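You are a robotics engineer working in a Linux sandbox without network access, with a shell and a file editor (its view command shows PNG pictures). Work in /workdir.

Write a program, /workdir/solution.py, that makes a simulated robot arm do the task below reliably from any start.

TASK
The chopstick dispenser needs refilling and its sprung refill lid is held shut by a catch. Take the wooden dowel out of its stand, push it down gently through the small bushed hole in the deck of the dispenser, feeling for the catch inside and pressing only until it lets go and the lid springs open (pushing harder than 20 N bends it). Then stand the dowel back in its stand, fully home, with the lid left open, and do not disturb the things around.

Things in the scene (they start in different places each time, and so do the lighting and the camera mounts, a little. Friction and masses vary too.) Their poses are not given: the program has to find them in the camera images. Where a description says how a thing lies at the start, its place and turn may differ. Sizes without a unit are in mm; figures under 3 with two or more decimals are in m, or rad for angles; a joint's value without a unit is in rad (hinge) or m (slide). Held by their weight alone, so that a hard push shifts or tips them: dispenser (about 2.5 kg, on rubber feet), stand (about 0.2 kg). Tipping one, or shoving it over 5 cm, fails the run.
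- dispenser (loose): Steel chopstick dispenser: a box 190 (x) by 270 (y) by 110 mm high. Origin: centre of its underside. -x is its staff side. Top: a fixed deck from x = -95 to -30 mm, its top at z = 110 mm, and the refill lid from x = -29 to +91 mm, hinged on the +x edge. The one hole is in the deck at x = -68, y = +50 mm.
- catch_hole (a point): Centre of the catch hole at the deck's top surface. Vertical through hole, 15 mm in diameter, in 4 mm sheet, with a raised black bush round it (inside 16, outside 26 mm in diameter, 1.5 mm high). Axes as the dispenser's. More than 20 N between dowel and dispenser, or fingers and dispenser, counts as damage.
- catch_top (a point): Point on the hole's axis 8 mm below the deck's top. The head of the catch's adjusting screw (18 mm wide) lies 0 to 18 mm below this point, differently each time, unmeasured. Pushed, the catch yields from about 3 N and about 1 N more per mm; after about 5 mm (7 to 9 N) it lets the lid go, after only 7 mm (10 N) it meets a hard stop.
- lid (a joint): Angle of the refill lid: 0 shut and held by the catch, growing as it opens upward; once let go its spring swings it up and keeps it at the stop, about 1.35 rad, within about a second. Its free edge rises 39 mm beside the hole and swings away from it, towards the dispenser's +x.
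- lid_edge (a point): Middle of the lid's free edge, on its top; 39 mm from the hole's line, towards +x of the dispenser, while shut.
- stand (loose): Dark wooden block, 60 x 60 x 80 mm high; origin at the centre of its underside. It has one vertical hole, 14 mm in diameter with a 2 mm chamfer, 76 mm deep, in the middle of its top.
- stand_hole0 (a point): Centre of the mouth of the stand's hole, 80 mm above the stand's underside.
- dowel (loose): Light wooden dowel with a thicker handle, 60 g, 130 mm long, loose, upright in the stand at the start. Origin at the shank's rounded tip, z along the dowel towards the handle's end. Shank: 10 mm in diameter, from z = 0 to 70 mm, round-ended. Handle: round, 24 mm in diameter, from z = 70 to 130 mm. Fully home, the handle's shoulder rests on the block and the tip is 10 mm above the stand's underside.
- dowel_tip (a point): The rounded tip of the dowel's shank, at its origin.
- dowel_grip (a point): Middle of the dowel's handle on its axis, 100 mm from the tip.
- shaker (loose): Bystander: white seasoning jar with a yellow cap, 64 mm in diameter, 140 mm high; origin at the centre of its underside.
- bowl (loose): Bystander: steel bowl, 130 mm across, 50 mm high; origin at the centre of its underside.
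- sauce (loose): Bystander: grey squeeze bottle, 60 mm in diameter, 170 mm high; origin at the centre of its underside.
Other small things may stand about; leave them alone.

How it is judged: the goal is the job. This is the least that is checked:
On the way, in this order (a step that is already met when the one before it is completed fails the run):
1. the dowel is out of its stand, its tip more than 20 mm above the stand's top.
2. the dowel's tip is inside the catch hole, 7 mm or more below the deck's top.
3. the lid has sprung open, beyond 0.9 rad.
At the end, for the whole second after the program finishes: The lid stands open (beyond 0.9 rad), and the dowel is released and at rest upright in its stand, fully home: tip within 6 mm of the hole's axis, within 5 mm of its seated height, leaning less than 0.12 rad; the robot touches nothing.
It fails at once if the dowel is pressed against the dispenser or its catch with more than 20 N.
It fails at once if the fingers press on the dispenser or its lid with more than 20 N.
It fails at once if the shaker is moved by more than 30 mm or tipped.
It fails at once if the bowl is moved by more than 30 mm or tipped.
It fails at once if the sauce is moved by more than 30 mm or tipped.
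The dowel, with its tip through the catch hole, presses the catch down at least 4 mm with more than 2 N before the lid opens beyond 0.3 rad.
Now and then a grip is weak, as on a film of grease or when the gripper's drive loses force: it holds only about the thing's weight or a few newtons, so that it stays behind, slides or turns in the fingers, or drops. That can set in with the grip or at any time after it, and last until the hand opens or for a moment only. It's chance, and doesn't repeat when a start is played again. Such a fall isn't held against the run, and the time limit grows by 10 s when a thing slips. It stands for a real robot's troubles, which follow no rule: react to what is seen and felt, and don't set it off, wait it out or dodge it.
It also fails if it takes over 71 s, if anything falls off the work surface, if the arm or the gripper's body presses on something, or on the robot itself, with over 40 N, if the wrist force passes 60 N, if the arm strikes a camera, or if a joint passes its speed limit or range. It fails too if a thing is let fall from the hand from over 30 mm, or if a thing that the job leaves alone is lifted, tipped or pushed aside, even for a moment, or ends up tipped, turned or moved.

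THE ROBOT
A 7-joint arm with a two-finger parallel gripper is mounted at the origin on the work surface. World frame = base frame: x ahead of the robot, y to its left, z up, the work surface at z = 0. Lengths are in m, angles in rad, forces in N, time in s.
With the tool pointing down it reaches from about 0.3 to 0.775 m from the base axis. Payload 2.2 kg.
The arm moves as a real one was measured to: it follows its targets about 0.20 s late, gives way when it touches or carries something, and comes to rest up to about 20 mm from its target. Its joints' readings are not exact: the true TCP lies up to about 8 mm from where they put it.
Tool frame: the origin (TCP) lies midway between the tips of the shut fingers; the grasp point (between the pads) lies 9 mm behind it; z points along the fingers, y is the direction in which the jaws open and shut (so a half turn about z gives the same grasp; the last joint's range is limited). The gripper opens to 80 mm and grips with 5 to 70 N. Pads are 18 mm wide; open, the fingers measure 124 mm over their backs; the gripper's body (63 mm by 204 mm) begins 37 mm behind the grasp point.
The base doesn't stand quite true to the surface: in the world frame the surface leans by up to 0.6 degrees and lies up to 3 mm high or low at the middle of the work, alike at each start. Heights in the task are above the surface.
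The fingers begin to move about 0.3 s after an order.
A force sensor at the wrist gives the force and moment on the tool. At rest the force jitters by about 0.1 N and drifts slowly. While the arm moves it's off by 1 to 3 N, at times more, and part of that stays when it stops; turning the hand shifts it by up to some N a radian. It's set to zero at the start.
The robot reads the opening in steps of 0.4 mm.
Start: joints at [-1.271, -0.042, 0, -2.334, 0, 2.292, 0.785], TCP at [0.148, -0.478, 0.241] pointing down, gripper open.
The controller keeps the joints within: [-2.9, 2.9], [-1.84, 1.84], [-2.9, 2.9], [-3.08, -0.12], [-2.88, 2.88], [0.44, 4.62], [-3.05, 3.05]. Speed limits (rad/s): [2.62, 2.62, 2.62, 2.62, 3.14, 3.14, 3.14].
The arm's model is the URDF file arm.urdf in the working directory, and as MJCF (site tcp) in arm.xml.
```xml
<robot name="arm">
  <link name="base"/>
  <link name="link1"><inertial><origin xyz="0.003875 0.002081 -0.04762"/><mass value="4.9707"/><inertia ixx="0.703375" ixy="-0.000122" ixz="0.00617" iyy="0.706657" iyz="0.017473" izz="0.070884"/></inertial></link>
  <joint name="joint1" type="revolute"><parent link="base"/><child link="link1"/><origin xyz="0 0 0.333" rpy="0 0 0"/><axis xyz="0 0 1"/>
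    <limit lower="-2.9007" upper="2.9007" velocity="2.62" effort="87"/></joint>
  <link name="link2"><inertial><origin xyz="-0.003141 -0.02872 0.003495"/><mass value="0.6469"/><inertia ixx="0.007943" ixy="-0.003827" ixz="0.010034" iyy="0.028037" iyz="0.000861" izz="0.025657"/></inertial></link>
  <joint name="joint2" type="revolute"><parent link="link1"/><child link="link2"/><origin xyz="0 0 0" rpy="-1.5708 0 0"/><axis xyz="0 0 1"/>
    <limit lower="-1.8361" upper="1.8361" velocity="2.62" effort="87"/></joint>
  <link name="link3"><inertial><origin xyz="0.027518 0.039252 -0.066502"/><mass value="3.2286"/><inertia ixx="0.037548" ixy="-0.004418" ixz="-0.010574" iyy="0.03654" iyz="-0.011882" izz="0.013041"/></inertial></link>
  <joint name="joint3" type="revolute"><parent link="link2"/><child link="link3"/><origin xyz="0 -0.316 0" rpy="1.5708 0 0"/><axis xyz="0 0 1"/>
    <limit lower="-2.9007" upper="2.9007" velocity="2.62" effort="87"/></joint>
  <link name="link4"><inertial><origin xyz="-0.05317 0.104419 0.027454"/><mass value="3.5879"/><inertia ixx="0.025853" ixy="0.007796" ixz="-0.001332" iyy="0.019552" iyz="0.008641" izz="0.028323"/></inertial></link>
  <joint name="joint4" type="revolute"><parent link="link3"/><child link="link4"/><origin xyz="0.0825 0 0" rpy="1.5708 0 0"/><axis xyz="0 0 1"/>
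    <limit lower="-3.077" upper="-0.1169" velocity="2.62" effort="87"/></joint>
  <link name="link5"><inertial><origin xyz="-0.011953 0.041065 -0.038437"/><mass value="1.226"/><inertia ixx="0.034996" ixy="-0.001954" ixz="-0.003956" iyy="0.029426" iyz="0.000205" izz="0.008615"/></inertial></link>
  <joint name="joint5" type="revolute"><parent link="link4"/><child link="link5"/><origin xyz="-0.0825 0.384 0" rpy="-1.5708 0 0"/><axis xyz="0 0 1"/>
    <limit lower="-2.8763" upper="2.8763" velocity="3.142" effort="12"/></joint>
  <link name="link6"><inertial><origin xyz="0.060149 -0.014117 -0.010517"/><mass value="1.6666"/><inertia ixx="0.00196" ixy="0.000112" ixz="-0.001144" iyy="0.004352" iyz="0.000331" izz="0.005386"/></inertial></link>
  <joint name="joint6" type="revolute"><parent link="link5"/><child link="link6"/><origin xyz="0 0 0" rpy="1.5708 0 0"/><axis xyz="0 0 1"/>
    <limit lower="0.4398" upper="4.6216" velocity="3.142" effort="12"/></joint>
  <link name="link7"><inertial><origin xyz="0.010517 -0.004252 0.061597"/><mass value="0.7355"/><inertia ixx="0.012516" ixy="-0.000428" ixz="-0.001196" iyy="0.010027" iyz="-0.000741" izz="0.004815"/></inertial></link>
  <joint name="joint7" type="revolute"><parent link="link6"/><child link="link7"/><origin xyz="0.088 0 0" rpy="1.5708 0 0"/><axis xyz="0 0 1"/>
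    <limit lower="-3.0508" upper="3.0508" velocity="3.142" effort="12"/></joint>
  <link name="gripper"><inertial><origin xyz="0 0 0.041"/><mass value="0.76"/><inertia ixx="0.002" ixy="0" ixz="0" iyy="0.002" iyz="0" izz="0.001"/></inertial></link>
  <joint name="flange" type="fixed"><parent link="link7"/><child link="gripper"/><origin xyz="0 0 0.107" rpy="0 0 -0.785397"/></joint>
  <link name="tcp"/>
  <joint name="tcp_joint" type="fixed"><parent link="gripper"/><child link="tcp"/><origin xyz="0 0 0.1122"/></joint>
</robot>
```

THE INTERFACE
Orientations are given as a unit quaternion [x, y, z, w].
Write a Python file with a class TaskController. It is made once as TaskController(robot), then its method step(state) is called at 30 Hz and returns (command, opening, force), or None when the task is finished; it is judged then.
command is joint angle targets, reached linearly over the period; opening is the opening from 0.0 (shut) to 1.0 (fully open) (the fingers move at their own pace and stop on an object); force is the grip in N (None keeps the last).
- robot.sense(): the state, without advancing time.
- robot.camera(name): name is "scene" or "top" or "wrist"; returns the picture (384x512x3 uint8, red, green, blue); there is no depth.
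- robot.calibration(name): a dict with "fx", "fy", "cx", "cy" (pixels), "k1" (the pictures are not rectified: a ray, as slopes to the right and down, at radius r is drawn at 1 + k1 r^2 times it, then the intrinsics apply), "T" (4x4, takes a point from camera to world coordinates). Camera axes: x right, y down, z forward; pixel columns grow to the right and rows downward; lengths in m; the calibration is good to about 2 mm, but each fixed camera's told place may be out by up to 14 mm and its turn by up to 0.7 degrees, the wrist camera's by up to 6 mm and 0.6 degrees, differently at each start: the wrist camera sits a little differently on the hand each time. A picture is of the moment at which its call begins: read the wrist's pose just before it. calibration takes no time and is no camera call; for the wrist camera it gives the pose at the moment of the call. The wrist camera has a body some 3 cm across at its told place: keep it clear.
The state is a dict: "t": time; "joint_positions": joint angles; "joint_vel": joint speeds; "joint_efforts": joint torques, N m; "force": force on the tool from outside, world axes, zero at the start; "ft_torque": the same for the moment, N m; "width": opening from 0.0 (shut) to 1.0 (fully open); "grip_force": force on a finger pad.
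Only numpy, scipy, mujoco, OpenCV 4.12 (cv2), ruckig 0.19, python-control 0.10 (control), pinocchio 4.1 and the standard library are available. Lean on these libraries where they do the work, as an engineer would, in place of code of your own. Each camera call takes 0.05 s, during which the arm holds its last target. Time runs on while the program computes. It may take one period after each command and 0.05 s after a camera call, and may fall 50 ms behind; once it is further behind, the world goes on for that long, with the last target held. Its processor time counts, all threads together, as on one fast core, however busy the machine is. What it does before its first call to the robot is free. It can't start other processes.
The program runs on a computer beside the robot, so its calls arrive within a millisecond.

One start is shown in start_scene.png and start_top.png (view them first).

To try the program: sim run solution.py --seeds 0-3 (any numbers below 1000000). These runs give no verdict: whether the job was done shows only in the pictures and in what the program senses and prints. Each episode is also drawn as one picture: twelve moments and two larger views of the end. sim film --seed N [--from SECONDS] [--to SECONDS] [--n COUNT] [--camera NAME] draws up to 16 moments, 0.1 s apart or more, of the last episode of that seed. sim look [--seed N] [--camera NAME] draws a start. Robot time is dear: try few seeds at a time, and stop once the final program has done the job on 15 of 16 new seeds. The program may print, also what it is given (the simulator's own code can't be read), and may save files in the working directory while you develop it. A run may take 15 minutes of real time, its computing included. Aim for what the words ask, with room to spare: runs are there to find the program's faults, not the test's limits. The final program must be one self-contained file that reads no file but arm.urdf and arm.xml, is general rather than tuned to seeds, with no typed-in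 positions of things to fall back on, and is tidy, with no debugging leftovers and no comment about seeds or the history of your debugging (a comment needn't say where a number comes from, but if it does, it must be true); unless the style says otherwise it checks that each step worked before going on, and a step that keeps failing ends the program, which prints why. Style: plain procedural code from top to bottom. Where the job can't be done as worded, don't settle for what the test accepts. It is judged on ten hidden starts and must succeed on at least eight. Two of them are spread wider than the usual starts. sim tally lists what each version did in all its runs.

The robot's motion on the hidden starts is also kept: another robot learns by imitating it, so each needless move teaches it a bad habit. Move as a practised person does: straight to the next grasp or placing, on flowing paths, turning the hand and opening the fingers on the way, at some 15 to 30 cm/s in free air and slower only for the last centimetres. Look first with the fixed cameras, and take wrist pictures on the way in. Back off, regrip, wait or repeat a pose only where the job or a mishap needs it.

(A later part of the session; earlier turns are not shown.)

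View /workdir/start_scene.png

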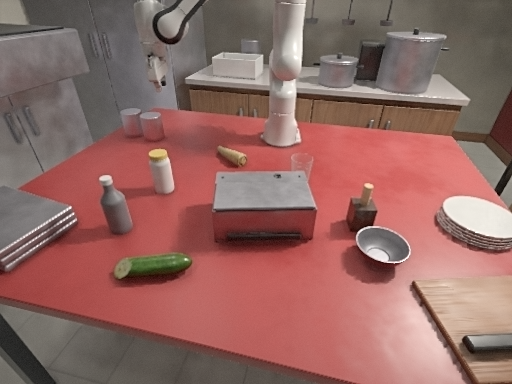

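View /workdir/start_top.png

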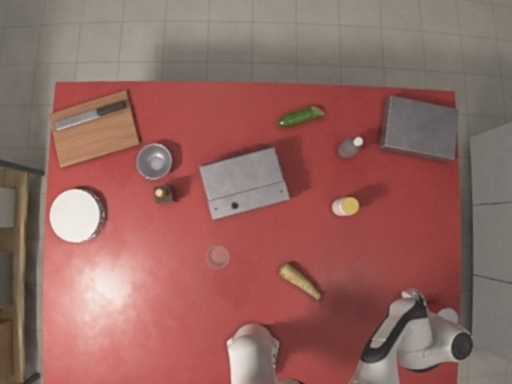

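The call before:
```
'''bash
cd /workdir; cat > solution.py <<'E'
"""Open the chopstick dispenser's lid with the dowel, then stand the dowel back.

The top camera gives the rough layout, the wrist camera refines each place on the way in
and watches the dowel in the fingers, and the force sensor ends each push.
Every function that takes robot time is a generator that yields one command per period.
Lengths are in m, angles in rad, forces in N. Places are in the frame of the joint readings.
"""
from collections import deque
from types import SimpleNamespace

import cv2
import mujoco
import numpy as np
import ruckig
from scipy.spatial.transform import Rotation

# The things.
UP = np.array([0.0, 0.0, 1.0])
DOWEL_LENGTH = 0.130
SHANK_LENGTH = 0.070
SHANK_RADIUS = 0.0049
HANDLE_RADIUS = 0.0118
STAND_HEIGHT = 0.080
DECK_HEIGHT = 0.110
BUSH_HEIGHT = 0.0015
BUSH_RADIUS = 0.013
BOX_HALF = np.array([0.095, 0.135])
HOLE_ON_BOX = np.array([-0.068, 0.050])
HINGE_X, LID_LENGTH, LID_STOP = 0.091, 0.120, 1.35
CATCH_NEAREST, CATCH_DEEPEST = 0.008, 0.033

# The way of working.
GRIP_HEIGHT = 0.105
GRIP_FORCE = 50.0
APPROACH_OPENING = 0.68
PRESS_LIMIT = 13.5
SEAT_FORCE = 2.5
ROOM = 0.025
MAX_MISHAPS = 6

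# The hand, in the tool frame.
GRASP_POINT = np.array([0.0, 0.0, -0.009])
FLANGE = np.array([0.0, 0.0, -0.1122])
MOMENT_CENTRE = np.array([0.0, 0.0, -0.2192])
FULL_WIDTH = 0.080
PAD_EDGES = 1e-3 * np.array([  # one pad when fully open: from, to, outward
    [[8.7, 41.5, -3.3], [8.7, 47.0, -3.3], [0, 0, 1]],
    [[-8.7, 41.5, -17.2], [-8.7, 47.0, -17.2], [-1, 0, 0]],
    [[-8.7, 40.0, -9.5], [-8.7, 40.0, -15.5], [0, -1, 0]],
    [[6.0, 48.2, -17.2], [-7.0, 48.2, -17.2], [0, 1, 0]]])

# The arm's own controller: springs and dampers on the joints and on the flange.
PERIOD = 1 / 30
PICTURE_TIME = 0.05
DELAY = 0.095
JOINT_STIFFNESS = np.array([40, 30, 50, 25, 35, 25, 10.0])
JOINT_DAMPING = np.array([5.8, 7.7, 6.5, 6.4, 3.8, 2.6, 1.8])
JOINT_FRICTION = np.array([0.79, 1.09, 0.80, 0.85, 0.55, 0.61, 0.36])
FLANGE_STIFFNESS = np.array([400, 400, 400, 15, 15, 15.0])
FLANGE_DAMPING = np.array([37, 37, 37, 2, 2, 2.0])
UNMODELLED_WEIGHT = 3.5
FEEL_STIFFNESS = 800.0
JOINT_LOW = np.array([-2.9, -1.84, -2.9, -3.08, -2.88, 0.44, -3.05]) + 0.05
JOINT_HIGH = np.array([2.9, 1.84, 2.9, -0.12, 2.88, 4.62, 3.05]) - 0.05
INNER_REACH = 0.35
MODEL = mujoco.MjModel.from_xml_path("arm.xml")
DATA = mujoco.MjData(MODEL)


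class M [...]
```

    rows = np.asarray(pixels, np.float32).reshape(-1, pixels.shape[-2], 2)
    return cv2.remap(layer, rows, None, cv2.INTER_LINEAR, borderMode=cv2.BORDER_REPLICATE).reshape(pixels.shape[:-1])


def search_outline(view, layer, outline, candidates):
    """The candidate whose outline best encloses something that is high in the layer.

    An outline maps rows of parameters to points on an edge and points just outside them.
    """
    edge, outside = [project(view.cal, points) for points in outline(candidates)]
    normal = 2.5 * unit(outside - edge)
    drop = sample(layer, edge - normal) - sample(layer, edge + normal)
    return candidates[np.clip(drop, -35, 35).mean(1).argmax()]


def fit_outline(view, layer, outline, start, prior, spread):
    """Pull an outline onto the picture's edges; returns its parameters and the share that fits."""
    x, spread = np.array(start, float), np.array(spread)
    for reach in (6, 3, 3):
        edge, outside = outline(np.vstack([x, x + 0.01 * np.diag(spread)]))
        pixels = project(view.cal, edge)
        normal = unit(project(view.cal, outside[0]) - pixels[0])
        slope = ((pixels[1:] - pixels[0]) * normal).sum(-1).T / 0.01
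        across = span(reach + 1, 0.25)
        profile = sample(layer, pixels[0][:, None] + across[:, None] * normal[:, None])
        drop = profile[:, :-8] - profile[:, 8:]
        offset = across[4:-4][drop.argmax(1)]
        found = (drop.max(1) > 8) & (np.abs(offset) < reach) & in_picture(view, pixels[0], 3)
        weight = found * 1.0
        for tolerance in (4.0, 2.0, 1.5, 1.0, 1.0):
            change = np.linalg.solve(slope.T * weight @ slope + np.eye(len(x)),
                                     slope.T * weight @ offset + (prior - x) / spread)
            miss = offset - slope @ change
            weight = found / (1 + (miss / tolerance) ** 2) ** 2
        x += change * spread
    return x, np.mean(found & (np.abs(miss) < 1.5))


def dowel_outline(tip, axis, lens, low, high):
    """Outlines of dowels (rows of tip and axis) between two heights above the tip."""
    tip, axis = tip[:, None], axis[:, None]
    lens_height = dot(lens - tip, axis)
    toward = lens - tip - lens_height * axis
    near = unit(toward)
    side = np.cross(axis, near)
    edges, outwards = [], []

    def limb(radius):
        return np.arccos(np.minimum(radius / dot(toward, near), 0.9))

    for radius, first, last in ((SHANK_RADIUS, 0.007, 0.043), (HANDLE_RADIUS, 0.073, 0.127)):
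        heights = np.linspace(first, last, 9)
        heights = heights[(heights > low) & (heights < high), None]
        for sign in (-1, 1):
            out = np.cos(limb(radius)) * near + sign * np.sin(limb(radius)) * side + 0 * heights
            edges.append(tip + heights * axis + radius * out)
            outwards.append(out)

    beside_shank = np.outer([-1, 1], [0.5, 0.6, 0.7, 0.8, 0.9]).ravel()
    for height, facing, share in ((SHANK_LENGTH, -1, beside_shank), (DOWEL_LENGTH, 1, span(0.9, 0.15))):
        if low <= height <= high:
            angle = np.where(facing * (lens_height - height) > 0,
                             np.pi + share[:, None] * (np.pi - limb(HANDLE_RADIUS)),
                             share[:, None] * limb(HANDLE_RADIUS))
            radial = np.cos(angle) * near + np.sin(angle) * side
            edges.append(tip + height * axis + HANDLE_RADIUS * radial)
            out = unit(np.cross(np.cross(axis, radial), edges[-1] - lens))
            outwards.append(out * np.sign(dot(out, radial + facing * axis)))

    if low <= 0:
        centre = tip + SHANK_RADIUS * axis
        sight = unit(centre - lens)
        angle = span(1.2, 0.3)[:, None]
        outwards.append(np.sin(angle) * side - np.cos(angle) * unit(axis - dot(axis, sight) * sight))
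        edges.append(centre + SHANK_RADIUS * outwards[-1])
    edge = np.concatenate(edges, 1)
    return edge, edge + 0.001 * np.concatenate(outwards, 1)


# ---------------------------------------------------------------- the layout, from above

CELL = 0.003
PLAN = np.stack(np.meshgrid(np.arange(0, 0.95, CELL), np.arange(-0.78, 0.78, CELL), indexing="ij"), -1)


def plan_pixels(view, z):
    return project(view.cal, at_height(PLAN, z))


def ring_mean(plan, inner, outer):
    distance = np.hypot(*np.meshgrid(span(outer, CELL), span(outer, CELL)))
    kernel = ((distance >= inner) & (distance <= outer)).astype(np.float32)
    return cv2.filter2D(plan, -1, kernel / kernel.sum())


def peak(score):
    return PLAN[np.unravel_index(score.argmax(), score.shape)], score.max()


def find_dispenser(view, grey):
    """Hole place and yaw: a dark spot on grey, with the box's rectangle lying right round it."""
    deck = plan_pixels(view, DECK_HEIGHT)
    light = sample(view.light, deck)
    spots = ((1 - ring_mean(light, 0, 0.009) / ring_mean(light, 0.017, 0.024))
             * ring_mean(sample(grey, deck), 0.017, 0.024))
    rim = np.vstack([grid(span(1, 0.1), [-1, 1]), grid([-1, 1], span(1, 0.1))])
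    yaws = np.radians(np.arange(-180, 180))
    borders = [np.array([turned(rim * (BOX_HALF + margin) - HOLE_ON_BOX, yaw) for yaw in yaws])
               for margin in (-0.007, 0.007)]
    options = []
    for _ in range(6):
        hole, darkness = peak(spots)
        spots[np.linalg.norm(PLAN - hole, axis=-1) < 0.03] = 0
        inside, outside = [sample(grey, project(view.cal, at_height(hole + border, DECK_HEIGHT))).mean(1)
                           for border in borders]
        options.append((darkness * (inside - outside).max(), hole, yaws[(inside - outside).argmax()]))
    score, hole, yaw = max(options, key=lambda option: option[0])
    if score < 0.15:
        raise Failure("the dispenser is not to be seen from above")
    return hole, yaw


def find_stand(view):
    """A small disc of light wood over darker brown, with the table round it."""
    block, end = plan_pixels(view, STAND_HEIGHT), plan_pixels(view, 0.140)
    wood = sample(light_wood(view), end)
    brown = sample(ramp(view.red, 0.28, 0.20) * ramp(view.red, 0.02, 0.06), block)
    table = sample(ramp(view.red, 0.10, 0.20) * ramp(view.yellow, 0.08, 0.04), block)
    contrast = 1 - ring_mean(sample(view.light, block), 0.016, 0.029) / ring_mean(sample(view.light, end), 0, 0.011)
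    place, score = peak((ring_mean(wood, 0, 0.012) - ring_mean(wood, 0.025, 0.05)) * ramp(contrast, 0.1, 0.4)
                        * ring_mean(brown, 0.016, 0.029) * ring_mean(table, 0.05, 0.075))
    if score < 0.2:
        raise Failure("the dowel is not to be seen in its stand")
    return place


def find_bystanders(view, grey):
    """Rows of x, y, radius and height for the shaker, the sauce bottle and the bowl."""
    yellow = ramp(view.yellow, 0.12, 0.2) * ramp(view.red, 0.14, 0.09) * ramp(view.light, 100, 130)
    cap = sample(yellow, plan_pixels(view, 0.140))
    shaker = ring_mean(cap, 0, 0.027) - ring_mean(cap, 0.035, 0.045)
    top = plan_pixels(view, 0.170)
    light, body = sample(view.light, top), sample(grey, plan_pixels(view, 0.100))
    sauce = (ramp(1 - ring_mean(light, 0.018, 0.026) / ring_mean(light, 0, 0.011), 0, 0.6)
             * ring_mean(sample(grey, top), 0, 0.011)
             * ring_mean(body, 0, 0.026) * (1 - ring_mean(body, 0.045, 0.06)) ** 2)
    steel = sample(grey, plan_pixels(view, 0.050))
    bowl = ring_mean(steel, 0.03, 0.06) - ring_mean(steel, 0.07, 0.08)
    return np.array([[*peak(shaker)[0], 0.032, 0.140], [*peak(sauce)[0], 0.030, 0.170], [*peak(bowl)[0], 0.065, 0.050]])


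def survey(arm):
    top = take_view(arm, "top")
    grey = ramp(top.red, 0.14, 0.07) * ramp(top.red, -0.12, -0.06) * ramp(np.abs(top.yellow), 0.10, 0.06)
    hole, box_yaw = find_dispenser(top, grey)
    mouth = np.r_[find_stand(top), STAND_HEIGHT]
    return SimpleNamespace(
        first_view=top, hole=np.r_[hole, DECK_HEIGHT + BUSH_HEIGHT], box_yaw=box_yaw, mouth=mouth,
        bystanders=find_bystanders(top, grey), top_shift=None, lid_open=False, wants_regrip=False,
        dowel=dowel_at(mouth - SHANK_LENGTH * UP, UP, "stand"))


def dowel_at(tip, axis, place):
    """A dowel that is not in the hand; its place is "stand", "hole" or "lying"."""
    return SimpleNamespace(tip=tip, axis=axis, place=place)


def correct_layout(world, shift):
    """Carry the top camera's error, once it is known at the stand, over to the other things."""
    world.top_shift = shift
    world.hole = world.hole + shift
    world.bystanders[:, :2] += shift[:2]


def on_box(world, xy):
    """World places of points given in the dispenser's frame."""
    return world.hole[:2] + turned(xy - HOLE_ON_BOX, world.box_yaw)


# ---------------------------------------------------------------- close looks, from the wrist

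def find_mount(arm):
    """The wrist camera's true pose on the hand, from where it sees the open finger pads."""
    view = take_view(arm, "wrist")
    mount = view.cal["T"] = np.linalg.inv(view.pose) @ view.cal["T"]
    edge = np.linspace(PAD_EDGES[:, 0], PAD_EDGES[:, 1], 6)
    pads = [np.vstack([points.reshape(-1, 3) * [1, side, 1] for side in (-1, 1)])
            for points in (edge, edge + PAD_EDGES[:, 2])]

    def outline(x):
        return [points - x[:, None, :3] - np.cross(x[:, None, 3:], points - mount[:3, 3]) for points in pads]

    shifts = span(0.007, 0.001)
    start = search_outline(view, -view.light, outline, grid(shifts, shifts, shifts, [0], [0], [0]))
    x, quality = fit_outline(view, -view.light, outline, start, np.zeros(6), [0.003] * 3 + [0.004] * 3)
    if quality > 0.5:
        mount[:3, 3] += x[:3]
        mount[:3, :3] = Rotation.from_rotvec(x[3:]).as_matrix() @ mount[:3, :3]
    return mount


def see_dark_circle(view, centre, radius, reach, height_spread):
    """Centre of a level dark circle within reach of where it is expected, or None."""
    if not in_picture(view, project(view.cal, centre), 30):
        return None
    angle = np.linspace(0, 2 * np.pi, 40, endpoint=False)
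    circle = np.c_[np.cos(angle), np.sin(angle), 0 * angle]

    def outline(x):
        return x[:, None] + radius * circle, x[:, None] + (radius + 0.001) * circle

    shifts = span(reach, 0.002)
    start = search_outline(view, -view.light, outline, centre + grid(shifts, shifts, [0]))
    x, quality = fit_outline(view, -view.light, outline, start, centre, [0.03, 0.03, height_spread])
    return x if quality > 0.65 else None


def see_free_dowel(view, dowel, reach):
    """The dowel, when out of the hand, within reach of where it is expected, or None."""
    if not in_picture(view, project(view.cal, dowel.tip + 0.09 * dowel.axis), 30):
        return None
    side = unit(np.cross(dowel.axis, UP if dowel.place == "lying" else [1, 0, 0]))
    tilts = np.array([side, np.cross(side, dowel.axis)])
    shifts = span(reach, 0.0035 if reach > 0.02 else 0.002)
    if dowel.place == "stand":
        pivot, low, tilt_spread = SHANK_LENGTH, SHANK_LENGTH, [0.002, 0.002]
        candidates = grid(shifts, shifts, [0], [0], [0])
    elif dowel.place == "hole":
        pivot, low, tilt_spread = 0.018, 0.030, [0.2, 0.2]
        leans = span(20 * reach, 0.04)
        candidates = grid([0], [0], span(0.008, 0.004), leans, leans)
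    else:
        pivot, low, tilt_spread = SHANK_LENGTH, 0.0, [0.2, 0.03]
        candidates = grid(shifts, shifts, [0], span(min(8 * reach, 0.16), 0.08), [0])

    def placed(x):
        axis = unit(dowel.axis + x[:, 3:] @ tilts)
        return dowel.tip + pivot * (dowel.axis - axis) + x[:, :3], axis

    def outline(x):
        return dowel_outline(*placed(x), view.cal["T"][:3, 3], low, DOWEL_LENGTH)

    spread = [0.001, 0.001, 0.008] if dowel.place == "hole" else [0.03, 0.03, 0.002]
    start = search_outline(view, view.woodiness, outline, candidates)
    x, quality = fit_outline(view, view.woodiness, outline, start, np.zeros(5), spread + tilt_spread)
    tip, axis = placed(x[None])
    return dowel_at(tip[0], axis[0], dowel.place) if quality > 0.55 else None


def held_dowel(held):
    """Tip and axis in the tool frame for a hold: offset x and y, grip height, pitch, roll."""
    x, y, grip_height, pitch, roll = np.moveaxis(held, -1, 0)
    axis = unit(np.stack([np.sin(pitch), roll, -np.cos(pitch)], -1))
    return GRASP_POINT + np.stack([x, y, 0 * x], -1) - grip_height[..., None] * axis, axis


def hold_of(pose, dowel):
    """The hold that the fingers take on a dowel by closing with the tool at this pose."""
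    axis = dowel.axis @ pose[:3, :3]
    tip = (dowel.tip - pose[:3, 3]) @ pose[:3, :3] - GRASP_POINT
    grip_height = -tip[2] / axis[2]
    return np.array([tip[0] + grip_height * axis[0], 0.0, grip_height, np.arctan2(axis[0], -axis[2]), 0.0])


def tip_of(arm):
    return moved(arm.pose, held_dowel(arm.held)[0])


def see_hold(arm, view, buried):
    """The hold as the picture shows it, or None; `buried` is how much of the shank is hidden."""
    low = buried + 0.006 if buried > -0.002 else 0.0
    high = arm.held[2] - 0.014

    def outline(x):
        tip, axis = held_dowel(x)
        return dowel_outline(moved(view.pose, tip), axis @ view.pose[:3, :3].T, view.cal["T"][:3, 3],
                             min(low, SHANK_LENGTH), max(high, 0.082))

    prior = arm.held * [1, 0, 1, 1, 0]
    spread = [0.0003, 0.001, 0.005, 0.004, 0.008] if low else [0.0015, 0.001, 0.005, 0.015, 0.008]
    held, quality = fit_outline(view, view.woodiness, outline, arm.held, prior, spread)
    if quality < 0.7:
        slips = grid([0], [0], span(0.036, 0.002), span(0.06 if low else 0.6, 0.03), [0])
        start = search_outline(view, view.woodiness, outline, arm.held + slips)
        other, other_quality = fit_outline(view, view.woodiness, outline, start, start * [1, 0, 1, 1, 0], spread)
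        if other_quality > quality + 0.15:
            held, quality = other, other_quality
    return held if quality > 0.5 else None


def lid_patch(world, view, layer, x_from, x_to):
    """A layer's values over a strip of the dispenser's top, beside the hole."""
    xy = on_box(world, grid(np.linspace(x_from, x_to, 10), HOLE_ON_BOX[1] + span(0.045, 0.009)))
    return sample(cv2.blur(layer, (5, 5)), project(view.cal, at_height(xy, world.hole[2])))


def lid_shading(world, view):
    """The lid's brightness against the deck's; it changes as soon as the lid moves."""
    deck = np.median(lid_patch(world, view, view.light, -0.050, -0.036))
    return np.log(lid_patch(world, view, view.light, -0.023, 0.025) / deck)


def lid_is_open(world, view):
    """Whether chopsticks show where a lid that is less than well open would hide them."""
    return np.mean(lid_patch(world, view, view.yellow, 0.012, 0.035) > 0.05) > 0.6


# ---------------------------------------------------------------- keeping clear

def obstacles(world):
    """Upright columns (x, y, radius, height) for all that stands about, the opened lid included."""
    box = on_box(world, grid(np.linspace(-0.085, 0.085, 8), np.linspace(-0.125, 0.125, 11)))
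    columns = [world.bystanders, [[*xy, 0.014, DECK_HEIGHT] for xy in box]]
    for angle in (LID_STOP, 1.1):
        lid = on_box(world, grid([HINGE_X - LID_LENGTH * np.cos(angle)], np.linspace(-0.13, 0.13, 14)))
        columns.append([[*xy, 0.01, DECK_HEIGHT + LID_LENGTH * np.sin(LID_STOP)] for xy in lid])
    return np.vstack(columns)


def hand_balls(arm):
    """Balls (x, y, z, radius in the tool frame) round the fingers, body, wrist and camera."""
    half = APPROACH_OPENING * FULL_WIDTH / 2
    fingers = [[0, side * (half + y), z, radius] for side in (-1, 1)
               for y, z, radius in ((0.007, -0.009, 0.011), (0.012, -0.032, 0.013))]
    body = [[x, y, z, 0.014] for x, y, z in grid([-0.018, 0.018], span(0.09, 0.03), [-0.059, -0.095])]
    lens = arm.mount[:3, 3]
    rest = [[*lens, 0.026], [*(lens * [0.55, 0.55, 1]), 0.02], [0, 0, -0.14, 0.05], [0, 0, -0.24, 0.09]]
    return np.array(fingers + body + rest)


def clearance(columns, balls, position, angles):
    centres = position + balls[:, :3] @ hand_axes(angles).T
    beside = np.linalg.norm(centres[:, None, :2] - columns[:, :2], axis=-1) - columns[:, 2]
    above = centres[:, None, 2] - columns[:, 3]
    return (np.hypot(np.maximum(beside, 0), np.maximum(above, 0)) - balls[:, 3:]).min()


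def choose_pose(arm, world, point, offset, options, preferred_yaw):
    """Of the optional hand angles that put a tool-frame offset on a point: room first, then least turning."""
    columns, balls = obstacles(world), hand_balls(arm)
    bearing = np.arctan2(point[1], point[0])
    ranked = []
    for yaw, pitch, roll in options:
        angles = np.array([(yaw - bearing + 2.36) % (2 * np.pi) - 2.36 + bearing, pitch, roll])
        position = point - hand_axes(angles) @ offset
        room = clearance(columns, balls, position, angles)
        ranked.append((100 * max(ROOM - room, 0) + abs(angles[0] - preferred_yaw), room, position, angles))
    for _, room, position, angles in sorted(ranked, key=lambda option: option[0]):
        if room > 0 and can_reach(arm, position, angles):
            return angles
    raise Failure("the hand has no room at %s" % np.round(point, 3))


def can_reach(arm, position, angles):
    q, start = arm.q, along(arm.across, arm.clock)[0]
    for way in np.linspace(np.r_[start[:2], planned_height(arm), start[2:]], np.r_[position, angles], 8)[1:]:
        q = solve_joints(np.r_[round_the_base(way[:2]), way[2]], way[3:], q)
    pose = kinematics(q)[0]
    return (np.linalg.norm(pose[:3, 3] - np.r_[round_the_base(position[:2]), position[2]]) < 0.002
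            and np.abs(pose[:3, :3] - hand_axes(angles)).max() < 0.01)


def travel_height(arm, world, xy, angles, lowest):
    """The lowest tool height from `lowest` up at which the way across is free."""
    columns, balls = obstacles(world), hand_balls(arm)
    if not world.lid_open:
        columns = columns[columns[:, 3] < 0.2]
    if arm.held is not None:
        tip, axis = held_dowel(arm.held)
        balls = np.vstack([balls, [[*(tip + height * axis), 0.008] for height in np.arange(0.008, 0.1, 0.02)]])
    ways = np.linspace(along(arm.across, arm.clock)[0], np.r_[xy, angles], 16)
    z = lowest
    for way in ways:
        while z < 0.36 and clearance(columns, balls, np.r_[round_the_base(way[:2]), z], way[2:]) < 0.018:
            z += 0.01
    return z


# ---------------------------------------------------------------- taking the dowel

def grasp_angles(arm, world, dowel):
    grip = dowel.tip + GRIP_HEIGHT * dowel.axis
    if dowel.place == "lying":
        yaw = np.arctan2(-dowel.axis[1], -dowel.axis[0])
        options = [(yaw, pitch, 0.0) for pitch in (-0.78, -0.65, -0.52)]
        return choose_pose(arm, world, grip + 0.004 * UP, GRASP_POINT, options, yaw)
    lean = Rotation.align_vectors([dowel.axis], [UP])[0].as_matrix() if dowel.place == "hole" else np.eye(3)
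    options = [hand_angles(lean @ hand_axes([world.box_yaw + turn, 0, 0])) for turn in span(3.1, 0.1)]
    return choose_pose(arm, world, grip, GRASP_POINT, options, world.box_yaw)


def grasp_position(dowel, angles):
    grip = dowel.tip + GRIP_HEIGHT * dowel.axis + (0.004 * UP if dowel.place == "lying" else 0)
    return grip - hand_axes(angles) @ GRASP_POINT


def pick_up(arm, world):
    """Fly to the dowel, homing in with the wrist camera, and close on its handle."""
    dowel = world.dowel
    angles = grasp_angles(arm, world, dowel)
    goal = grasp_position(dowel, angles)
    arm.opening = APPROACH_OPENING
    lead_in = 0.050
    cruise = travel_height(arm, world, goal[:2], angles, goal[2] + lead_in)
    if level_distance(goal, arm.pose[:3, 3]) > 0.03 or dowel.place == "lying":
        go_height(arm, max(cruise, planned_height(arm)))
        while planned_height(arm) < cruise - 0.01:
            yield from advance(arm)
    go_across(arm, goal[:2], angles)
    while arm.across.end - arm.clock > 0.9:
        yield from advance(arm)

    sightings, sinking = 0, False
    reach = 0.056 if world.top_shift is None else 0.021
    deadline = arm.across.end + 3.0
    while True:
        view = yield from advance(arm, 0.11)
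        seen = view and see_free_dowel(view, dowel, 0.006 if sightings else reach)
        if seen:
            if dowel.place == "lying":
                turn = np.arctan2(-seen.axis[1], -seen.axis[0]) - angles[0]
                angles[0] += (turn + np.pi) % (2 * np.pi) - np.pi
            dowel, sightings = seen, sightings + 1
            goal = grasp_position(dowel, angles)
            go_across(arm, goal[:2], angles)
        elif view and sightings == 1:
            dowel, sightings = world.dowel, 0
        if sightings and not sinking and arm.across.end - arm.clock < 0.7:
            go_height(arm, goal[2] + lead_in - 0.008, duration=arm.across.end - arm.clock + 0.45)
            sinking = True
        if (sightings >= 3 and planned_height(arm) < goal[2] + lead_in + 0.015
                and level_distance(goal, arm.pose[:3, 3]) < 0.004):
            break
        if arm.state["t"] > deadline:
            raise Mishap("the wrist camera does not find the dowel")

    if dowel.place == "stand":
        mouth = dowel.tip + SHANK_LENGTH * dowel.axis
        if world.top_shift is None:
            correct_layout(world, mouth - world.mouth)
        world.mouth = mouth
    world.dowel = dowel
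    go_height(arm, goal[2], 0.05 if dowel.place == "lying" else 0.1)
    zero = np.mean(arm.wrenches, axis=0)
    while arm.state["grip_force"] < 3 and arm.state["width"] * FULL_WIDTH > 0.018:
        yield from advance(arm)
        if arm.height.end - arm.clock < 0.35:
            arm.opening = 0.0
        if arm.state["force"][2] - zero[2] > 7 and arm.state["t"] < arm.height.end:
            stop_feeling(arm)
            if arm.pose[2, 3] > goal[2] + 0.008:
                raise Mishap("the fingers came down on something")
        if arm.state["t"] > max(arm.height.end, deadline) + 2.0:
            raise Mishap("the fingers do not close")
    yield from wait(arm, 0.06)
    if abs(arm.state["width"] * FULL_WIDTH - 2 * HANDLE_RADIUS) > 0.004:
        raise Mishap("the fingers missed the handle")
    arm.held = hold_of(arm.pose, dowel)
    arm.grasp_pose, arm.first_hold, arm.unseen = arm.pose, arm.held, 0
    world.wants_regrip = dowel.place == "lying" or abs(arm.held[3]) > 0.25


# ---------------------------------------------------------------- carrying the dowel

def rim_round(world, tip):
    """The centre of the stand's mouth or of the bush if the tip is on its axis, else None."""
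    return next((rim for rim in (world.mouth, world.hole) if level_distance(tip, rim) < 0.015), None)


def carry_step(arm, world, picture_gap):
    """One period with the dowel in hand, keeping track of how it sits in the fingers."""
    view = yield from advance(arm, picture_gap)
    if arm.state["width"] * FULL_WIDTH < 0.019:
        world.dowel, arm.held = dowel_at(tip_of(arm), UP, "lost"), None
        raise Mishap("the dowel has slipped out of the fingers")
    if view:
        tip = tip_of(arm)
        rim = rim_round(world, tip)
        held = see_hold(arm, view, -1.0 if rim is None else rim[2] - tip[2])
        if held is not None:
            slipped = abs(held[2] - arm.held[2]) > 0.003 or abs(held[3] - arm.held[3]) > 0.04
            arm.held = held if slipped else arm.held + 0.4 * (held - arm.held)
    return view


def slide(arm):
    """How far the dowel has slid out of the fingers since they closed."""
    return arm.held[2] - arm.first_hold[2]


def upright_angles(arm, yaw):
    """Hand angles that hold the dowel upright; a slight lean is left alone."""
    return np.array([yaw, -arm.held[3] if abs(arm.held[3]) > 0.05 else 0.0, 0.0])


def position_for(arm, tip, angles):
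    return tip - hand_axes(angles) @ held_dowel(arm.held)[0]


def aim_tip(arm, tip, yaw):
    """Steer the upright dowel over a point; returns the tool height that puts the tip on it."""
    angles = upright_angles(arm, yaw)
    position = position_for(arm, tip, angles)
    if level_distance(position, arm.across.goal) > 0.0002 or np.abs(angles - arm.across.goal[2:]).max() > 0.01:
        go_across(arm, position[:2], angles)
    return position[2]


def lift_clear(arm, world, rim, yaw):
    """Draw the dowel up until it may start for the rim; returns whether the way leads over something."""
    angles = upright_angles(arm, yaw)
    goal = position_for(arm, rim, angles)
    usual = goal[2] - rim[2] + world.hole[2] + 0.032
    cruise = travel_height(arm, world, goal[:2], angles, usual)
    go_height(arm, cruise)
    start = rim_round(world, tip_of(arm))
    over_something = cruise > usual
    while planned_height(arm) < cruise - 0.02:
        yield from carry_step(arm, world, 0.11)
        tip_height = planned_height(arm) - arm.pose[2, 3] + tip_of(arm)[2]
        if start is world.mouth and slide(arm) > 0.009 and tip_of(arm)[2] < start[2] - 0.01:
            world.wants_regrip = True
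            raise Mishap("the dowel slides in the fingers as it is lifted")
        if start is not None and not over_something and tip_height > start[2] - 0.004:
            break
    return over_something


def carry_to(arm, world, rim, yaw, look, speed):
    """Carry the dowel to a hole until it sinks at `speed`, in line, a little above the rim.

    `rim` is updated in place by what look(view, sightings) sees of it.
    """
    over_something = yield from lift_clear(arm, world, rim, yaw)
    aim_tip(arm, rim, yaw)
    sightings, sinking = 0, False
    deadline = arm.across.end + 3.0
    while True:
        near = arm.across.end - arm.clock < 0.9 or sinking
        view = yield from carry_step(arm, world, 0.11 if near else 0.2)
        if view:
            if rim is world.hole and (arm.held[2] > 0.124 or abs(arm.held[3]) > 0.25):
                world.wants_regrip = True
                raise Mishap("the dowel has shifted too far in the fingers to press with")
            seen = look(view, sightings) if near else None
            if seen is not None:
                rim += (seen - rim) * (0.6 if sightings else 1.0)
                sightings += 1
        touch_height = aim_tip(arm, rim, yaw)
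        left = arm.across.end - arm.clock
        if not sinking and left < (0.25 if over_something else 0.5):
            go_height(arm, touch_height + 0.006, duration=max(left, 0) + 0.55)
            sinking = True
        enough = sightings >= 2 or (rim is world.mouth and left < -0.2)
        if (sinking and enough and planned_height(arm) < touch_height + 0.016
                and level_distance(tip_of(arm), rim) < 0.0012):
            go_height(arm, touch_height + 0.003, 0.1, end_speed=-speed)
            break
        if arm.state["t"] > deadline:
            raise Mishap("the dowel could not be lined up with the hole")
    while planned_height(arm) > touch_height + 0.004:
        yield from carry_step(arm, world, 0.11)


def tip_force(arm, zero):
    """Force on the dowel; its level part comes from the moment, which is far less noisy."""
    wrench = np.mean(list(arm.wrenches)[-2:], axis=0) - zero
    lever = tip_of(arm) - moved(arm.pose, MOMENT_CENTRE)
    return np.array([(wrench[4] + lever[0] * wrench[2]) / lever[2],
                     (lever[1] * wrench[2] - wrench[3]) / lever[2], wrench[2]])


def ease_sideways(arm, line, force):
    """Let the hand drift off a wall that the shank rubs on, a few mm at most from `line`."""
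    rub = np.linalg.norm(force[:2]) - 0.3
    if rub > 0:
        xy = arm.across.goal[:2] + 0.0025 * PERIOD * min(rub, 3.0) * unit(force[:2])
        go_across(arm, np.clip(xy, line - 0.005, line + 0.005), arm.across.goal[2:])


# ---------------------------------------------------------------- the job

def open_lid(arm, world):
    """Feel for the catch through the hole and press until the lid moves."""
    def look(view, sightings):
        return see_dark_circle(view, world.hole, BUSH_RADIUS, 0.006 if sightings else 0.026, 0.003)

    yaw = world.box_yaw + np.clip(arm.across.goal[2] - world.box_yaw, -0.25, 0.25)
    yield from carry_to(arm, world, world.hole, yaw, look, 0.02)
    zero, line = np.mean(list(arm.wrenches)[-4:], axis=0), arm.across.goal[:2]
    deadline = arm.state["t"] + 9.0
    arm.feeling = True
    touched, shading, at_limit = False, None, None
    while True:
        view = yield from carry_step(arm, world, 0.11)
        force = tip_force(arm, zero)
        depth = world.hole[2] - BUSH_HEIGHT - tip_of(arm)[2]
        ease_sideways(arm, line, force)
        if view:
            before, shading = shading, lid_shading(world, view)
            if lid_is_open(world, view) or (force[2] > 4 and before is not None
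                                            and np.abs(shading - before).mean() > 0.03):
                break
        if force[2] > 5 and depth < 0.003:
            raise Mishap("the tip came down beside the hole")
        if force[2] > 2.5 and not touched:
            go_height(arm, planned_height(arm) - 0.06, 0.011)
            touched = True
        if np.linalg.norm(force) > PRESS_LIMIT - 1.5 and at_limit is None:
            go_height(arm, planned_height(arm))
            at_limit = arm.state["t"]
        if np.linalg.norm(force) > PRESS_LIMIT + 2 or (at_limit and arm.state["t"] > at_limit + 0.6):
            raise Mishap("the catch does not let go")
        if depth > CATCH_DEEPEST + 0.010 or arm.pose[2, 3] < world.hole[2] + 0.03 or arm.state["t"] > deadline:
            raise Mishap("no catch is to be felt in the hole")
    stop_feeling(arm)
    go_height(arm, planned_height(arm) + depth + 0.03)
    deadline = arm.state["t"] + 1.5
    while not (view and lid_is_open(world, view)):
        view = yield from carry_step(arm, world, 0.11)
        if arm.state["t"] > deadline:
            raise Mishap("the lid has not sprung open")
    world.lid_open = True


def put_back(arm, world):
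    """Stand the dowel fully home, let go, and check it from above."""
    def look(view, sightings):
        return see_dark_circle(view, world.mouth, 0.008, 0.006, 0.0003)

    tip = tip_of(arm)
    if not (rim_round(world, tip) is world.mouth and tip[2] < world.mouth[2] - 0.005):
        options = [upright_angles(arm, world.box_yaw + turn) for turn in span(3.1, 0.1)]
        preferred = world.box_yaw if abs(arm.held[3]) < 0.25 else arm.across.goal[2]
        yaw = choose_pose(arm, world, world.mouth - SHANK_LENGTH * UP, held_dowel(arm.held)[0], options, preferred)[0]
        yield from carry_to(arm, world, world.mouth, yaw, look, 0.025)
    else:
        yield from finish_move(arm)
        go_height(arm, planned_height(arm) - 0.002, 0.1, end_speed=-0.025)
    zero, line = np.mean(list(arm.wrenches)[-4:], axis=0), arm.across.goal[:2]
    deadline = arm.state["t"] + 6.0
    arm.feeling = True
    hurried = False
    while True:
        yield from carry_step(arm, world, 0.2)
        force = tip_force(arm, zero)
        to_go = tip_of(arm)[2] + SHANK_LENGTH - world.mouth[2]
        if not hurried or to_go < 0.006:
            ease_sideways(arm, line, force)
        if not hurried and 0.02 < to_go < SHANK_LENGTH - 0.005 and force[2] < 1.5:
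            go_height(arm, arm.pose[2, 3] - to_go + 0.005, 0.09, end_speed=-0.02)
            hurried = True
        if to_go < 0.006 and (force[2] > SEAT_FORCE or to_go < -0.005):
            break
        if (force[2] > 5 and arm.blocked > 0.004) or arm.state["t"] > deadline:
            raise Mishap("the dowel does not go into the stand")
    stop_feeling(arm)
    world.dowel, arm.held = dowel_at(world.mouth - SHANK_LENGTH * UP, UP, "stand"), None
    arm.opening = APPROACH_OPENING
    while arm.state["width"] * FULL_WIDTH < 0.03:
        yield from advance(arm)
    go_height(arm, planned_height(arm) + 0.075)
    yield from finish_move(arm)
    seen = see_free_dowel(take_view(arm, "wrist"), world.dowel, 0.008)
    if not seen or np.linalg.norm(seen.tip - world.dowel.tip) > 0.005:
        raise Mishap("the dowel does not stand home")


# ---------------------------------------------------------------- after a mishap

def find_lying(world, view, shift):
    """Score and rough pose of a dowel on the table or the dispenser, where no wood was at first."""
    on_top = np.all(np.abs(turned(PLAN - world.hole[:2], -world.box_yaw) + HOLE_ON_BOX) < BOX_HALF, axis=-1)
    points = at_height(PLAN, HANDLE_RADIUS + world.mouth[2] - STAND_HEIGHT + DECK_HEIGHT * on_top)
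    pixels = project(view.cal, points - shift)
    earlier = sample(light_wood(world.first_view), project(world.first_view.cal, points - world.top_shift))
    earlier[np.linalg.norm(PLAN - world.mouth[:2], axis=-1) < 0.06] = 0
    wood = sample(light_wood(view), pixels) * in_picture(view, pixels, 1) * (1 - cv2.dilate(earlier, np.ones((7, 7))))
    cells = np.stack(np.meshgrid(span(0.08, CELL), span(0.08, CELL), indexing="ij"), -1)
    best = (0.0, None)
    for heading in np.radians(np.arange(0, 360, 10)):
        height, beside = np.moveaxis(turned(cells, -heading) + [SHANK_LENGTH, 0], -1, 0)
        radius = np.where(height > SHANK_LENGTH, HANDLE_RADIUS, SHANK_RADIUS)
        outside = np.maximum(np.abs(beside) - radius, np.abs(height - DOWEL_LENGTH / 2) - DOWEL_LENGTH / 2)
        parts = ((outside < 0) & (height > SHANK_LENGTH), (outside < 0) & (height < SHANK_LENGTH),
                 (outside > 0.003) & (outside < 0.012))
        kernel = sum(weight * part / part.sum() for weight, part in zip((0.6, 0.4, -1.0), parts))
        score = cv2.filter2D(wood.astype(np.float32), -1, kernel)
        if score.max() > best[0]:
            axis = np.array([np.cos(heading), np.sin(heading), 0.0])
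            shoulder = points[np.unravel_index(score.argmax(), score.shape)]
            best = (score.max(), dowel_at(shoulder - SHANK_LENGTH * axis, axis, "lying"))
    return best


def find_dowel(arm, world):
    """Find the dowel again: in the stand, left in the catch hole, or lying where it fell."""
    last = world.dowel.tip
    arm.opening = APPROACH_OPENING
    yield from wait(arm, 0.5)
    if planned_height(arm) < last[2] + 0.15:
        go_height(arm, last[2] + 0.15)
    yield from finish_move(arm)
    view = take_view(arm, "wrist")
    for guess in (dowel_at(world.mouth - SHANK_LENGTH * UP, UP, "stand"), dowel_at(world.hole - 0.018 * UP, UP, "hole")):
        seen = level_distance(guess.tip, last) < 0.1 and see_free_dowel(view, guess, 0.021)
        if seen:
            return seen
    for stand_back in (False, True):
        if stand_back:
            go_height(arm, 0.34)
            yield from wait(arm, 0.4)
            go_across(arm, turned(np.array([0.4, 0.0]), -np.sign(last[1]) * 0.7), [0.0, 0.0, 0.0])
            yield from finish_move(arm)
        before = None
        for _ in range(5):
            score, dowel = max(find_lying(world, take_view(arm, "wrist"), np.zeros(3)),
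                               find_lying(world, take_view(arm, "top"), world.top_shift), key=lambda found: found[0])
            yield from wait(arm, 0.2)
            if score > 0.5 and before and np.linalg.norm(dowel.tip - before.tip) < 0.012:
                return dowel
            if score <= 0.5 and before is False:
                break
            before = score > 0.5 and dowel
    raise Failure("the dowel is lost from sight")


def do_job(arm):
    world = survey(arm)
    arm.mount = find_mount(arm)
    for _ in range(MAX_MISHAPS):
        try:
            if world.dowel.place == "lost" and arm.held is None:
                world.dowel = yield from find_dowel(arm, world)
            while arm.held is not None or not (world.lid_open and world.dowel.place == "stand"):
                if arm.held is None:
                    yield from pick_up(arm, world)
                elif world.lid_open or world.wants_regrip:
                    yield from put_back(arm, world)
                else:
                    yield from open_lid(arm, world)
            return
        except Mishap as mishap:
            print("%.1f s: %s" % (arm.state["t"], mishap))
            if arm.feeling:
                stop_feeling(arm)
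            brake(arm)
            if arm.held is None and world.top_shift is not None:
                world.dowel.place = "lost"
    raise Failure("too many mishaps")


def script(robot):
    arm = make_arm(robot)
    try:
        yield from do_job(arm)
        print("Done: the lid is open and the dowel stands home.")
    except Failure as failure:
        print("Stopped: %s." % failure)
        brake(arm)
        yield from finish_move(arm)


class TaskController:
    def __init__(self, robot):
        self.commands = script(robot)

    def step(self, state):
        return next(self.commands, None)
E
cat > dev/rec.py <<'E'
# development wrapper: records a run of solution.py, optionally injects faults (dev/inject.txt)
import sys,os,time,pickle,json,importlib.util,numpy as np,cv2
spec=importlib.util.spec_from_file_location('sol','/workdir/solution.py');S=importlib.util.module_from_spec(spec);spec.loader.exec_module(S)
np.set_printoptions(precision=1,suppress=True,linewidth=200)
INJ=json.load(open('/workdir/dev/inject.txt')) if os.path.exists('/workdir/dev/inject.txt') else {}
R=dict(log=[],fits=[],ev=[]);PICS=[];G={}
class Proxy:
    def __init__(s,r): s.r=r
    def sense(s): return s.r.sense()
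    def calibration(s,n): return s.r.calibration(n)
    def camera(s,n):
        st=s.r.sense();c=s.r.calibration(n);im=s.r.camera(n);PICS.append((n,st,c,im));return im
def wrap(name):
    f=getattr(S,name)
    def g(*a,**k):
        o=f(*a,**k);G[name]=o;return o
    setattr(S,name,g)
for n in ('make_arm','survey','find_mount'): wrap(n)
fo=S.fit_outline
def fit(view,layer,outline,start,prior,spread):
    x,q=fo(view,layer,outline,start,prior,spread)
    R['fits'].append((len(PICS)-1,sys._getframe(1).f_code.co_name,x.copy(),q,S.project(view.cal,outline(x[None])[0][0])));return x,q
S.fit_outline=fit
def wrapg(name):
    f=getattr(S,name)
    def g(arm,world,*a,**k):
        R['ev'].append((arm.state['t'],name));G['phase']=name;G['t_'+name]=arm.state['t']
        o=yield from f(arm,world,*a,**k)
        R['ev'].append((arm.state['t'],'/'+name));G['phase']='/'+name;G['t_/'+name]=arm.state['t'];return o
    setattr(S,name,g)
for n in ('pick_up','open_lid','put_back','find_dowel','carry_to'): wrapg(n)
class TaskController:
    def __init__(s,r): s.c=S.TaskController(Proxy(r));s.t0=None
    def step(s,st):
        t=time.process_time();err=None
        try: c=s.c.step(st)
        except Exception:
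            import traceback;traceback.print_exc(file=sys.stdout);c=None
        a=G['make_arm'];w=G.get('survey')
        if c is None:
            d='/workdir/data/run_%d'%time.time_ns();os.mkdir(d);print(d,' '.join('%s@%.1f'%(n,t) for t,n in R['ev'] if n[0]!='/' and n!='carry_to'))
            R['mount']=a.mount;R['world']={k:v for k,v in vars(w).items() if k!='first_view'} if w else None
            pickle.dump(R,open(d+'/log.pkl','wb'))
            for k in range(0,len(PICS),80): pickle.dump(PICS[k:k+80],open(d+'/p%03d.pkl'%k,'wb'))
            return None
        if INJ:
            if s.t0 is None and 't_'+INJ['after'] in G: s.t0=G['t_'+INJ['after']]+INJ['delay']
            if s.t0 is not None and s.t0<st['t']<s.t0+INJ['dur']: c=(c[0],INJ.get('opening',c[1]),INJ.get('force',c[2]))
        R['log'].append(dict(st,cmd=c[0],pose=a.pose.copy(),clock=a.clock,ref=a.q.copy(),held=np.full(5,np.nan) if a.held is None else a.held.copy(),hole=w.hole.copy(),mouth=w.mouth.copy(),goal=a.across.goal.copy(),blocked=a.blocked,cpu=time.process_time()-t,trim=a.trim.copy()))
        return c
E
cat > dev/show.py <<'E'
import sys,glob,pickle,cv2,numpy as np
sys.path.insert(0,'.');import solution as S
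np.set_printoptions(precision=1,suppress=True,linewidth=200)
def load(k,pics=True):
    d=k if isinstance(k,str) and not k.lstrip('-').isdigit() else (sorted(glob.glob('data/run_*'))[int(k)] if abs(int(k))<1000 else glob.glob('data/run_*%s'%k)[0])
    return pickle.load(open(d+'/log.pkl','rb')),(sum([pickle.load(open(f,'rb')) for f in sorted(glob.glob(d+'/p*'))],[]) if pics else None)
if __name__=='__main__':
    R,P=load(sys.argv[1]);g=lambda k:np.array([l[k] for l in R['log']]);t=g('t')
    if len(sys.argv)==2:
        import matplotlib; matplotlib.use('Agg'); import matplotlib.pyplot as plt
        pos=np.array([S.kinematics(q)[0][:3,3] for q in g('joint_positions')])
        ref=np.array([np.interp(t,g('clock'),j) for j in g('ref').T]).T
        tipo=np.array([0,0,.096]);e=np.array([S.moved(S.kinematics(a)[0],tipo)-S.moved(S.kinematics(b)[0],tipo) for a,b in zip(ref,g('joint_positions'))])
        f,a=plt.subplots(8,1,figsize=(18,15),sharex=True)
        a[0].plot(t,pos[:,2]);a[0].plot(t,np.linalg.norm(np.gradient(pos,t,axis=0),axis=1));a[1].plot(t,e*1e3);a[1].set_ylim(-5,5);a[2].plot(t,g('force'));a[3].plot(t,g('ft_torque'))
        a[4].plot(t,g('width')*80);a[4].plot(t,g('grip_force'));a[4].plot(t,g('cpu')*1e3,'.');a[4].set_ylim(0,100);a[5].plot(t,(g('held')-[0,0,.105,0,0])*[1e3,1e3,1e3,57,57])
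        a[6].plot(t,(g('hole')-g('hole')[-1])*1e3);a[6].plot(t,(g('mouth')-g('mouth')[-1])*1e3,'--');a[6].set_ylim(-6,6)
        for n in ('see_free_dowel','see_hold','see_dark_circle'): a[7].plot([P[x[0]][1]['t'] for x in R['fits'] if x[1]==n],[x[3] for x in R['fits'] if x[1]==n],'.',label=n)
        a[7].legend()
        for tt,n in R['ev']: [x.axvline(tt,c='k',lw=.4) for x in a];a[0].text(tt,.3-.03*(n[0]=='/')-.06*('carry' in n),n,size=8)
        [x.grid() for x in a];plt.tight_layout();plt.savefig('pics/m0.png',dpi=90)
    else:
        t0,t1=map(float,sys.argv[2:4]);tp=np.array([p[1]['t'] for p in P]);idx=np.where((tp>=t0)&(tp<=t1))[0]
        idx=idx[np.linspace(0,len(idx)-1,min(12,len(idx))).round().astype(int)];V=[]
        for i in idx:
            im=P[i][3].copy();txt='%.2f'%tp[i]
            for x in R['fits']:
                if x[0]==i:
                    txt+=' %.2f'%x[3]
                    for p in x[4]: cv2.circle(im,tuple(np.clip(p.round(),-9,999).astype(int)),1,(0,255,0),-1)
            cv2.putText(im,txt,(5,20),0,.6,(0,255,255),2);V.append(im)
        V+=[V[0]*0]*(-len(V)%3);cv2.imwrite('pics/m1.png',np.vstack([np.hstack(V[j:j+3]) for j in range(0,len(V),3)])[...,::-1])
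E
cat > dev/t2.py <<'E'
import sys,pickle,time;sys.path.insert(0,'.');import solution as S,numpy as np
np.set_printoptions(precision=3,suppress=True,linewidth=200)
class Rb:
    def __init__(s,d): s.d=d
    def sense(s): return s.d['st']
    def camera(s,n): return s.d[n]
    def calibration(s,n): return dict(s.d[n+'_cal'])
for i in range(40):
    r=Rb(pickle.load(open(f'data/s{i:03d}.pkl','rb')));a=S.make_arm(r);t=time.process_time();w=S.survey(a);a.mount=S.find_mount(a);t1=time.process_time()
    an=S.grasp_angles(a,w,w.dowel);p=S.grasp_position(w.dowel,an);z=S.travel_height(a,w,p[:2],an,.156)
    print(i,'%.2f %.2f'%(t1-t,time.process_time()-t1),w.hole[:2],w.mouth[:2],w.bystanders[:,:2].ravel(),'%.2f %.2f'%(w.box_yaw,an[0]-w.box_yaw),'%.3f %.3f'%(S.clearance(S.obstacles(w),S.hand_balls(a),p,an),z))
E
OPENCV_FOR_THREADS_NUM=1 OMP_NUM_THREADS=1 python3 dev/t2.py
```

```text
0 0.19 0.02 [0.525 0.033] [ 0.471 -0.387] [ 0.462  0.294  0.63  -0.282  0.66   0.351] 0.33 -0.00 0.052 0.156
1 0.20 0.02 [0.57  0.003] [ 0.453 -0.369] [ 0.519  0.309  0.693 -0.282  0.675  0.327] -0.35 0.00 0.110 0.156
2 0.20 0.02 [0.438 0.069] [ 0.465 -0.426] [ 0.444  0.318  0.732 -0.321  0.66   0.372] 0.05 0.00 0.147 0.156
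3 0.20 0.02 [0.537 0.072] [ 0.39  -0.198] [ 0.489  0.348  0.72  -0.303  0.684  0.345] -0.28 0.00 0.050 0.156
4 0.20 0.02 [0.54  0.021] [0.477 0.18 ] [ 0.435 -0.285  0.642 -0.318  0.699  0.339] -0.17 0.00 0.055 0.156
5 0.21 0.02 [0.513 0.174] [ 0.528 -0.189] [ 0.489  0.321  0.69  -0.324  0.702  0.324] -0.31 0.00 0.047 0.156
6 0.20 0.02 [ 0.495 -0.009] [0.534 0.261] [ 0.453 -0.297  0.678 -0.357  0.69   0.321] -0.10 0.00 0.095 0.156
7 0.20 0.02 [0.468 0.144] [ 0.501 -0.363] [ 0.42   0.297  0.651 -0.363  0.708  0.315] -0.17 0.20 0.024 0.156
8 0.20 0.02 [ 0.531 -0.021] [0.441 0.204] [ 0.426 -0.342  0.624 -0.354  0.684  0.309] 0.19 0.00 0.067 0.156
9 0.19 0.02 [0.468 0.132] [0.477 0.351] [ 0.456 -0.333  0.732 -0.309  0.678  0.33 ] 0.19 -0.00 0.032 0.156
10 0.19 0.02 [ 0.486 -0.021] [ 0.378 -0.333] [ 0.459  0.264  0.708 -0.309  0.684  0.333] -0.26 -0.00 0.061 0.156
11 0.20 0.02 [0.432 0.183] [ 0.549 -0.21 ] [ 0.48   0.336  0.714 -0.276  0.735  0.312] -0.24 0.00 0.055 0.156
12 0.21 0.02 [ 0.54  -0.003] [0.411 0.267] [ 0.477 -0.339  0.636 -0.327  0.675  0.348] -0.33 0.00 0.162 0.156
13 0.20 0.02 [0.543 0.051] [ 0.537 -0.219] [ 0.453  0.306  0.705 -0.333  0.663  0.411] -0.17 -0.00 0.022 0.156
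14 0.20 0.02 [0.456 0.105] [0.582 0.381] [ 0.48  -0.252  0.687 -0.3    0.717  0.267] 0.26 0.00 0.053 0.156
15 0.20 0.02 [0.555 0.009] [ 0.489 -0.387] [ 0.492  0.285  0.627 -0.297  0.612  0.363] -0.12 -0.00 0.041 0.156
16 0.20 0.02 [0.477 0.072] [0.393 0.429] [ 0.477 -0.297  0.63  -0.279  0.669  0.312] -0.09 0.00 0.180 0.156
17 0.20 0.02 [0.501 0.036] [0.417 0.264] [ 0.453 -0.318  0.693 -0.327  0.693  0.321] -0.33 0.00 0.106 0.156
18 0.20 0.02 [0.462 0.072] [0.495 0.405] [ 0.492 -0.321  0.654 -0.339  0.702  0.336] -0.30 -0.00 0.134 0.156
19 0.20 0.02 [0.531 0.081] [0.372 0.249] [ 0.468 -0.318  0.711 -0.366  0.672  0.294] 0.02 0.00 0.106 0.156
20 0.19 0.02 [0.576 0.105] [0.564 0.264] [ 0.51  -0.327  0.678 -0.351  0.666  0.408] -0.31 -0.00 0.033 0.156
21 0.20 0.02 [0.528 0.036] [0.471 0.234] [ 0.429 -0.273  0.666 -0.291  0.645  0.393] -0.30 0.00 0.070 0.156
22 0.20 0.02 [ 0.483 -0.09 ] [0.483 0.3  ] [ 0.399 -0.291  0.69  -0.342  0.66   0.345] 0.09 -0.00 0.121 0.156
23 0.19 0.02 [0.555 0.009] [ 0.591 -0.276] [ 0.489  0.33   0.681 -0.309  0.702  0.309] -0.30 -0.90 0.003 0.156
24 0.20 0.02 [0.456 0.111] [ 0.507 -0.315] [ 0.441  0.303  0.642 -0.324  0.678  0.354] 0.00 0.20 0.029 0.156
25 0.21 0.02 [0.429 0.015] [ 0.351 -0.261] [ 0.429  0.291  0.684 -0.354  0.702  0.312] -0.10 -0.00 0.042 0.156
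26 0.20 0.02 [0.531 0.06 ] [0.48  0.285] [ 0.474 -0.333  0.651 -0.285  0.675  0.321] 0.14 -0.00 0.061 0.156
27 0.19 0.02 [0.444 0.12 ] [ 0.444 -0.327] [ 0.516  0.324  0.72  -0.402  0.639  0.351] -0.12 0.00 0.153 0.156
28 0.20 0.02 [0.459 0.168] [ 0.564 -0.165] [ 0.411  0.294  0.705 -0.3    0.678  0.372] -0.31 0.00 0.030 0.156
29 0.19 0.02 [0.426 0.039] [ 0.396 -0.291] [ 0.453  0.255  0.648 -0.291  0.669  0.33 ] -0.16 -0.00 0.061 0.156
30 0.20 0.02 [0.462 0.   ] [ 0.618 -0.264] [ 0.513  0.267  0.717 -0.306  0.675  0.288] -0.03 -0.20 0.007 0.156
31 0.20 0.02 [ 0.447 -0.024] [0.459 0.306] [ 0.465 -0.321  0.702 -0.321  0.645  0.378] 0.05 0.00 0.130 0.156
32 0.20 0.02 [0.561 0.165] [0.456 0.372] [ 0.483 -0.276  0.732 -0.366  0.66   0.381] -0.14 0.00 0.089 0.156
33 0.19 0.02 [0.477 0.078] [ 0.516 -0.228] [ 0.495  0.327  0.651 -0.288  0.627  0.384] -0.17 0.50 0.022 0.156
34 0.20 0.02 [0.468 0.021] [0.501 0.282] [ 0.507 -0.303  0.702 -0.366  0.657  0.3  ] 0.09 0.00 0.068 0.156
35 0.20 0.02 [ 0.462 -0.072] [0.477 0.201] [ 0.531 -0.315  0.687 -0.336  0.651  0.354] 0.31 0.00 0.062 0.156
36 0.20 0.02 [0.435 0.057] [ 0.435 -0.246] [ 0.489  0.276  0.684 -0.357  0.687  0.315] -0.07 0.00 0.046 0.156
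37 0.20 0.02 [0.558 0.12 ] [ 0.414 -0.243] [ 0.48   0.282  0.66  -0.306  0.681  0.348] 0.14 0.00 0.139 0.156
38 0.20 0.02 [0.432 0.039] [0.468 0.204] [ 0.504 -0.315  0.699 -0.321  0.705  0.336] 0.09 -0.20 0.028 0.156
39 0.20 0.02 [ 0.546 -0.042] [0.504 0.282] [ 0.501 -0.324  0.705 -0.381  0.717  0.333] -0.14 0.00 0.137 0.156
```

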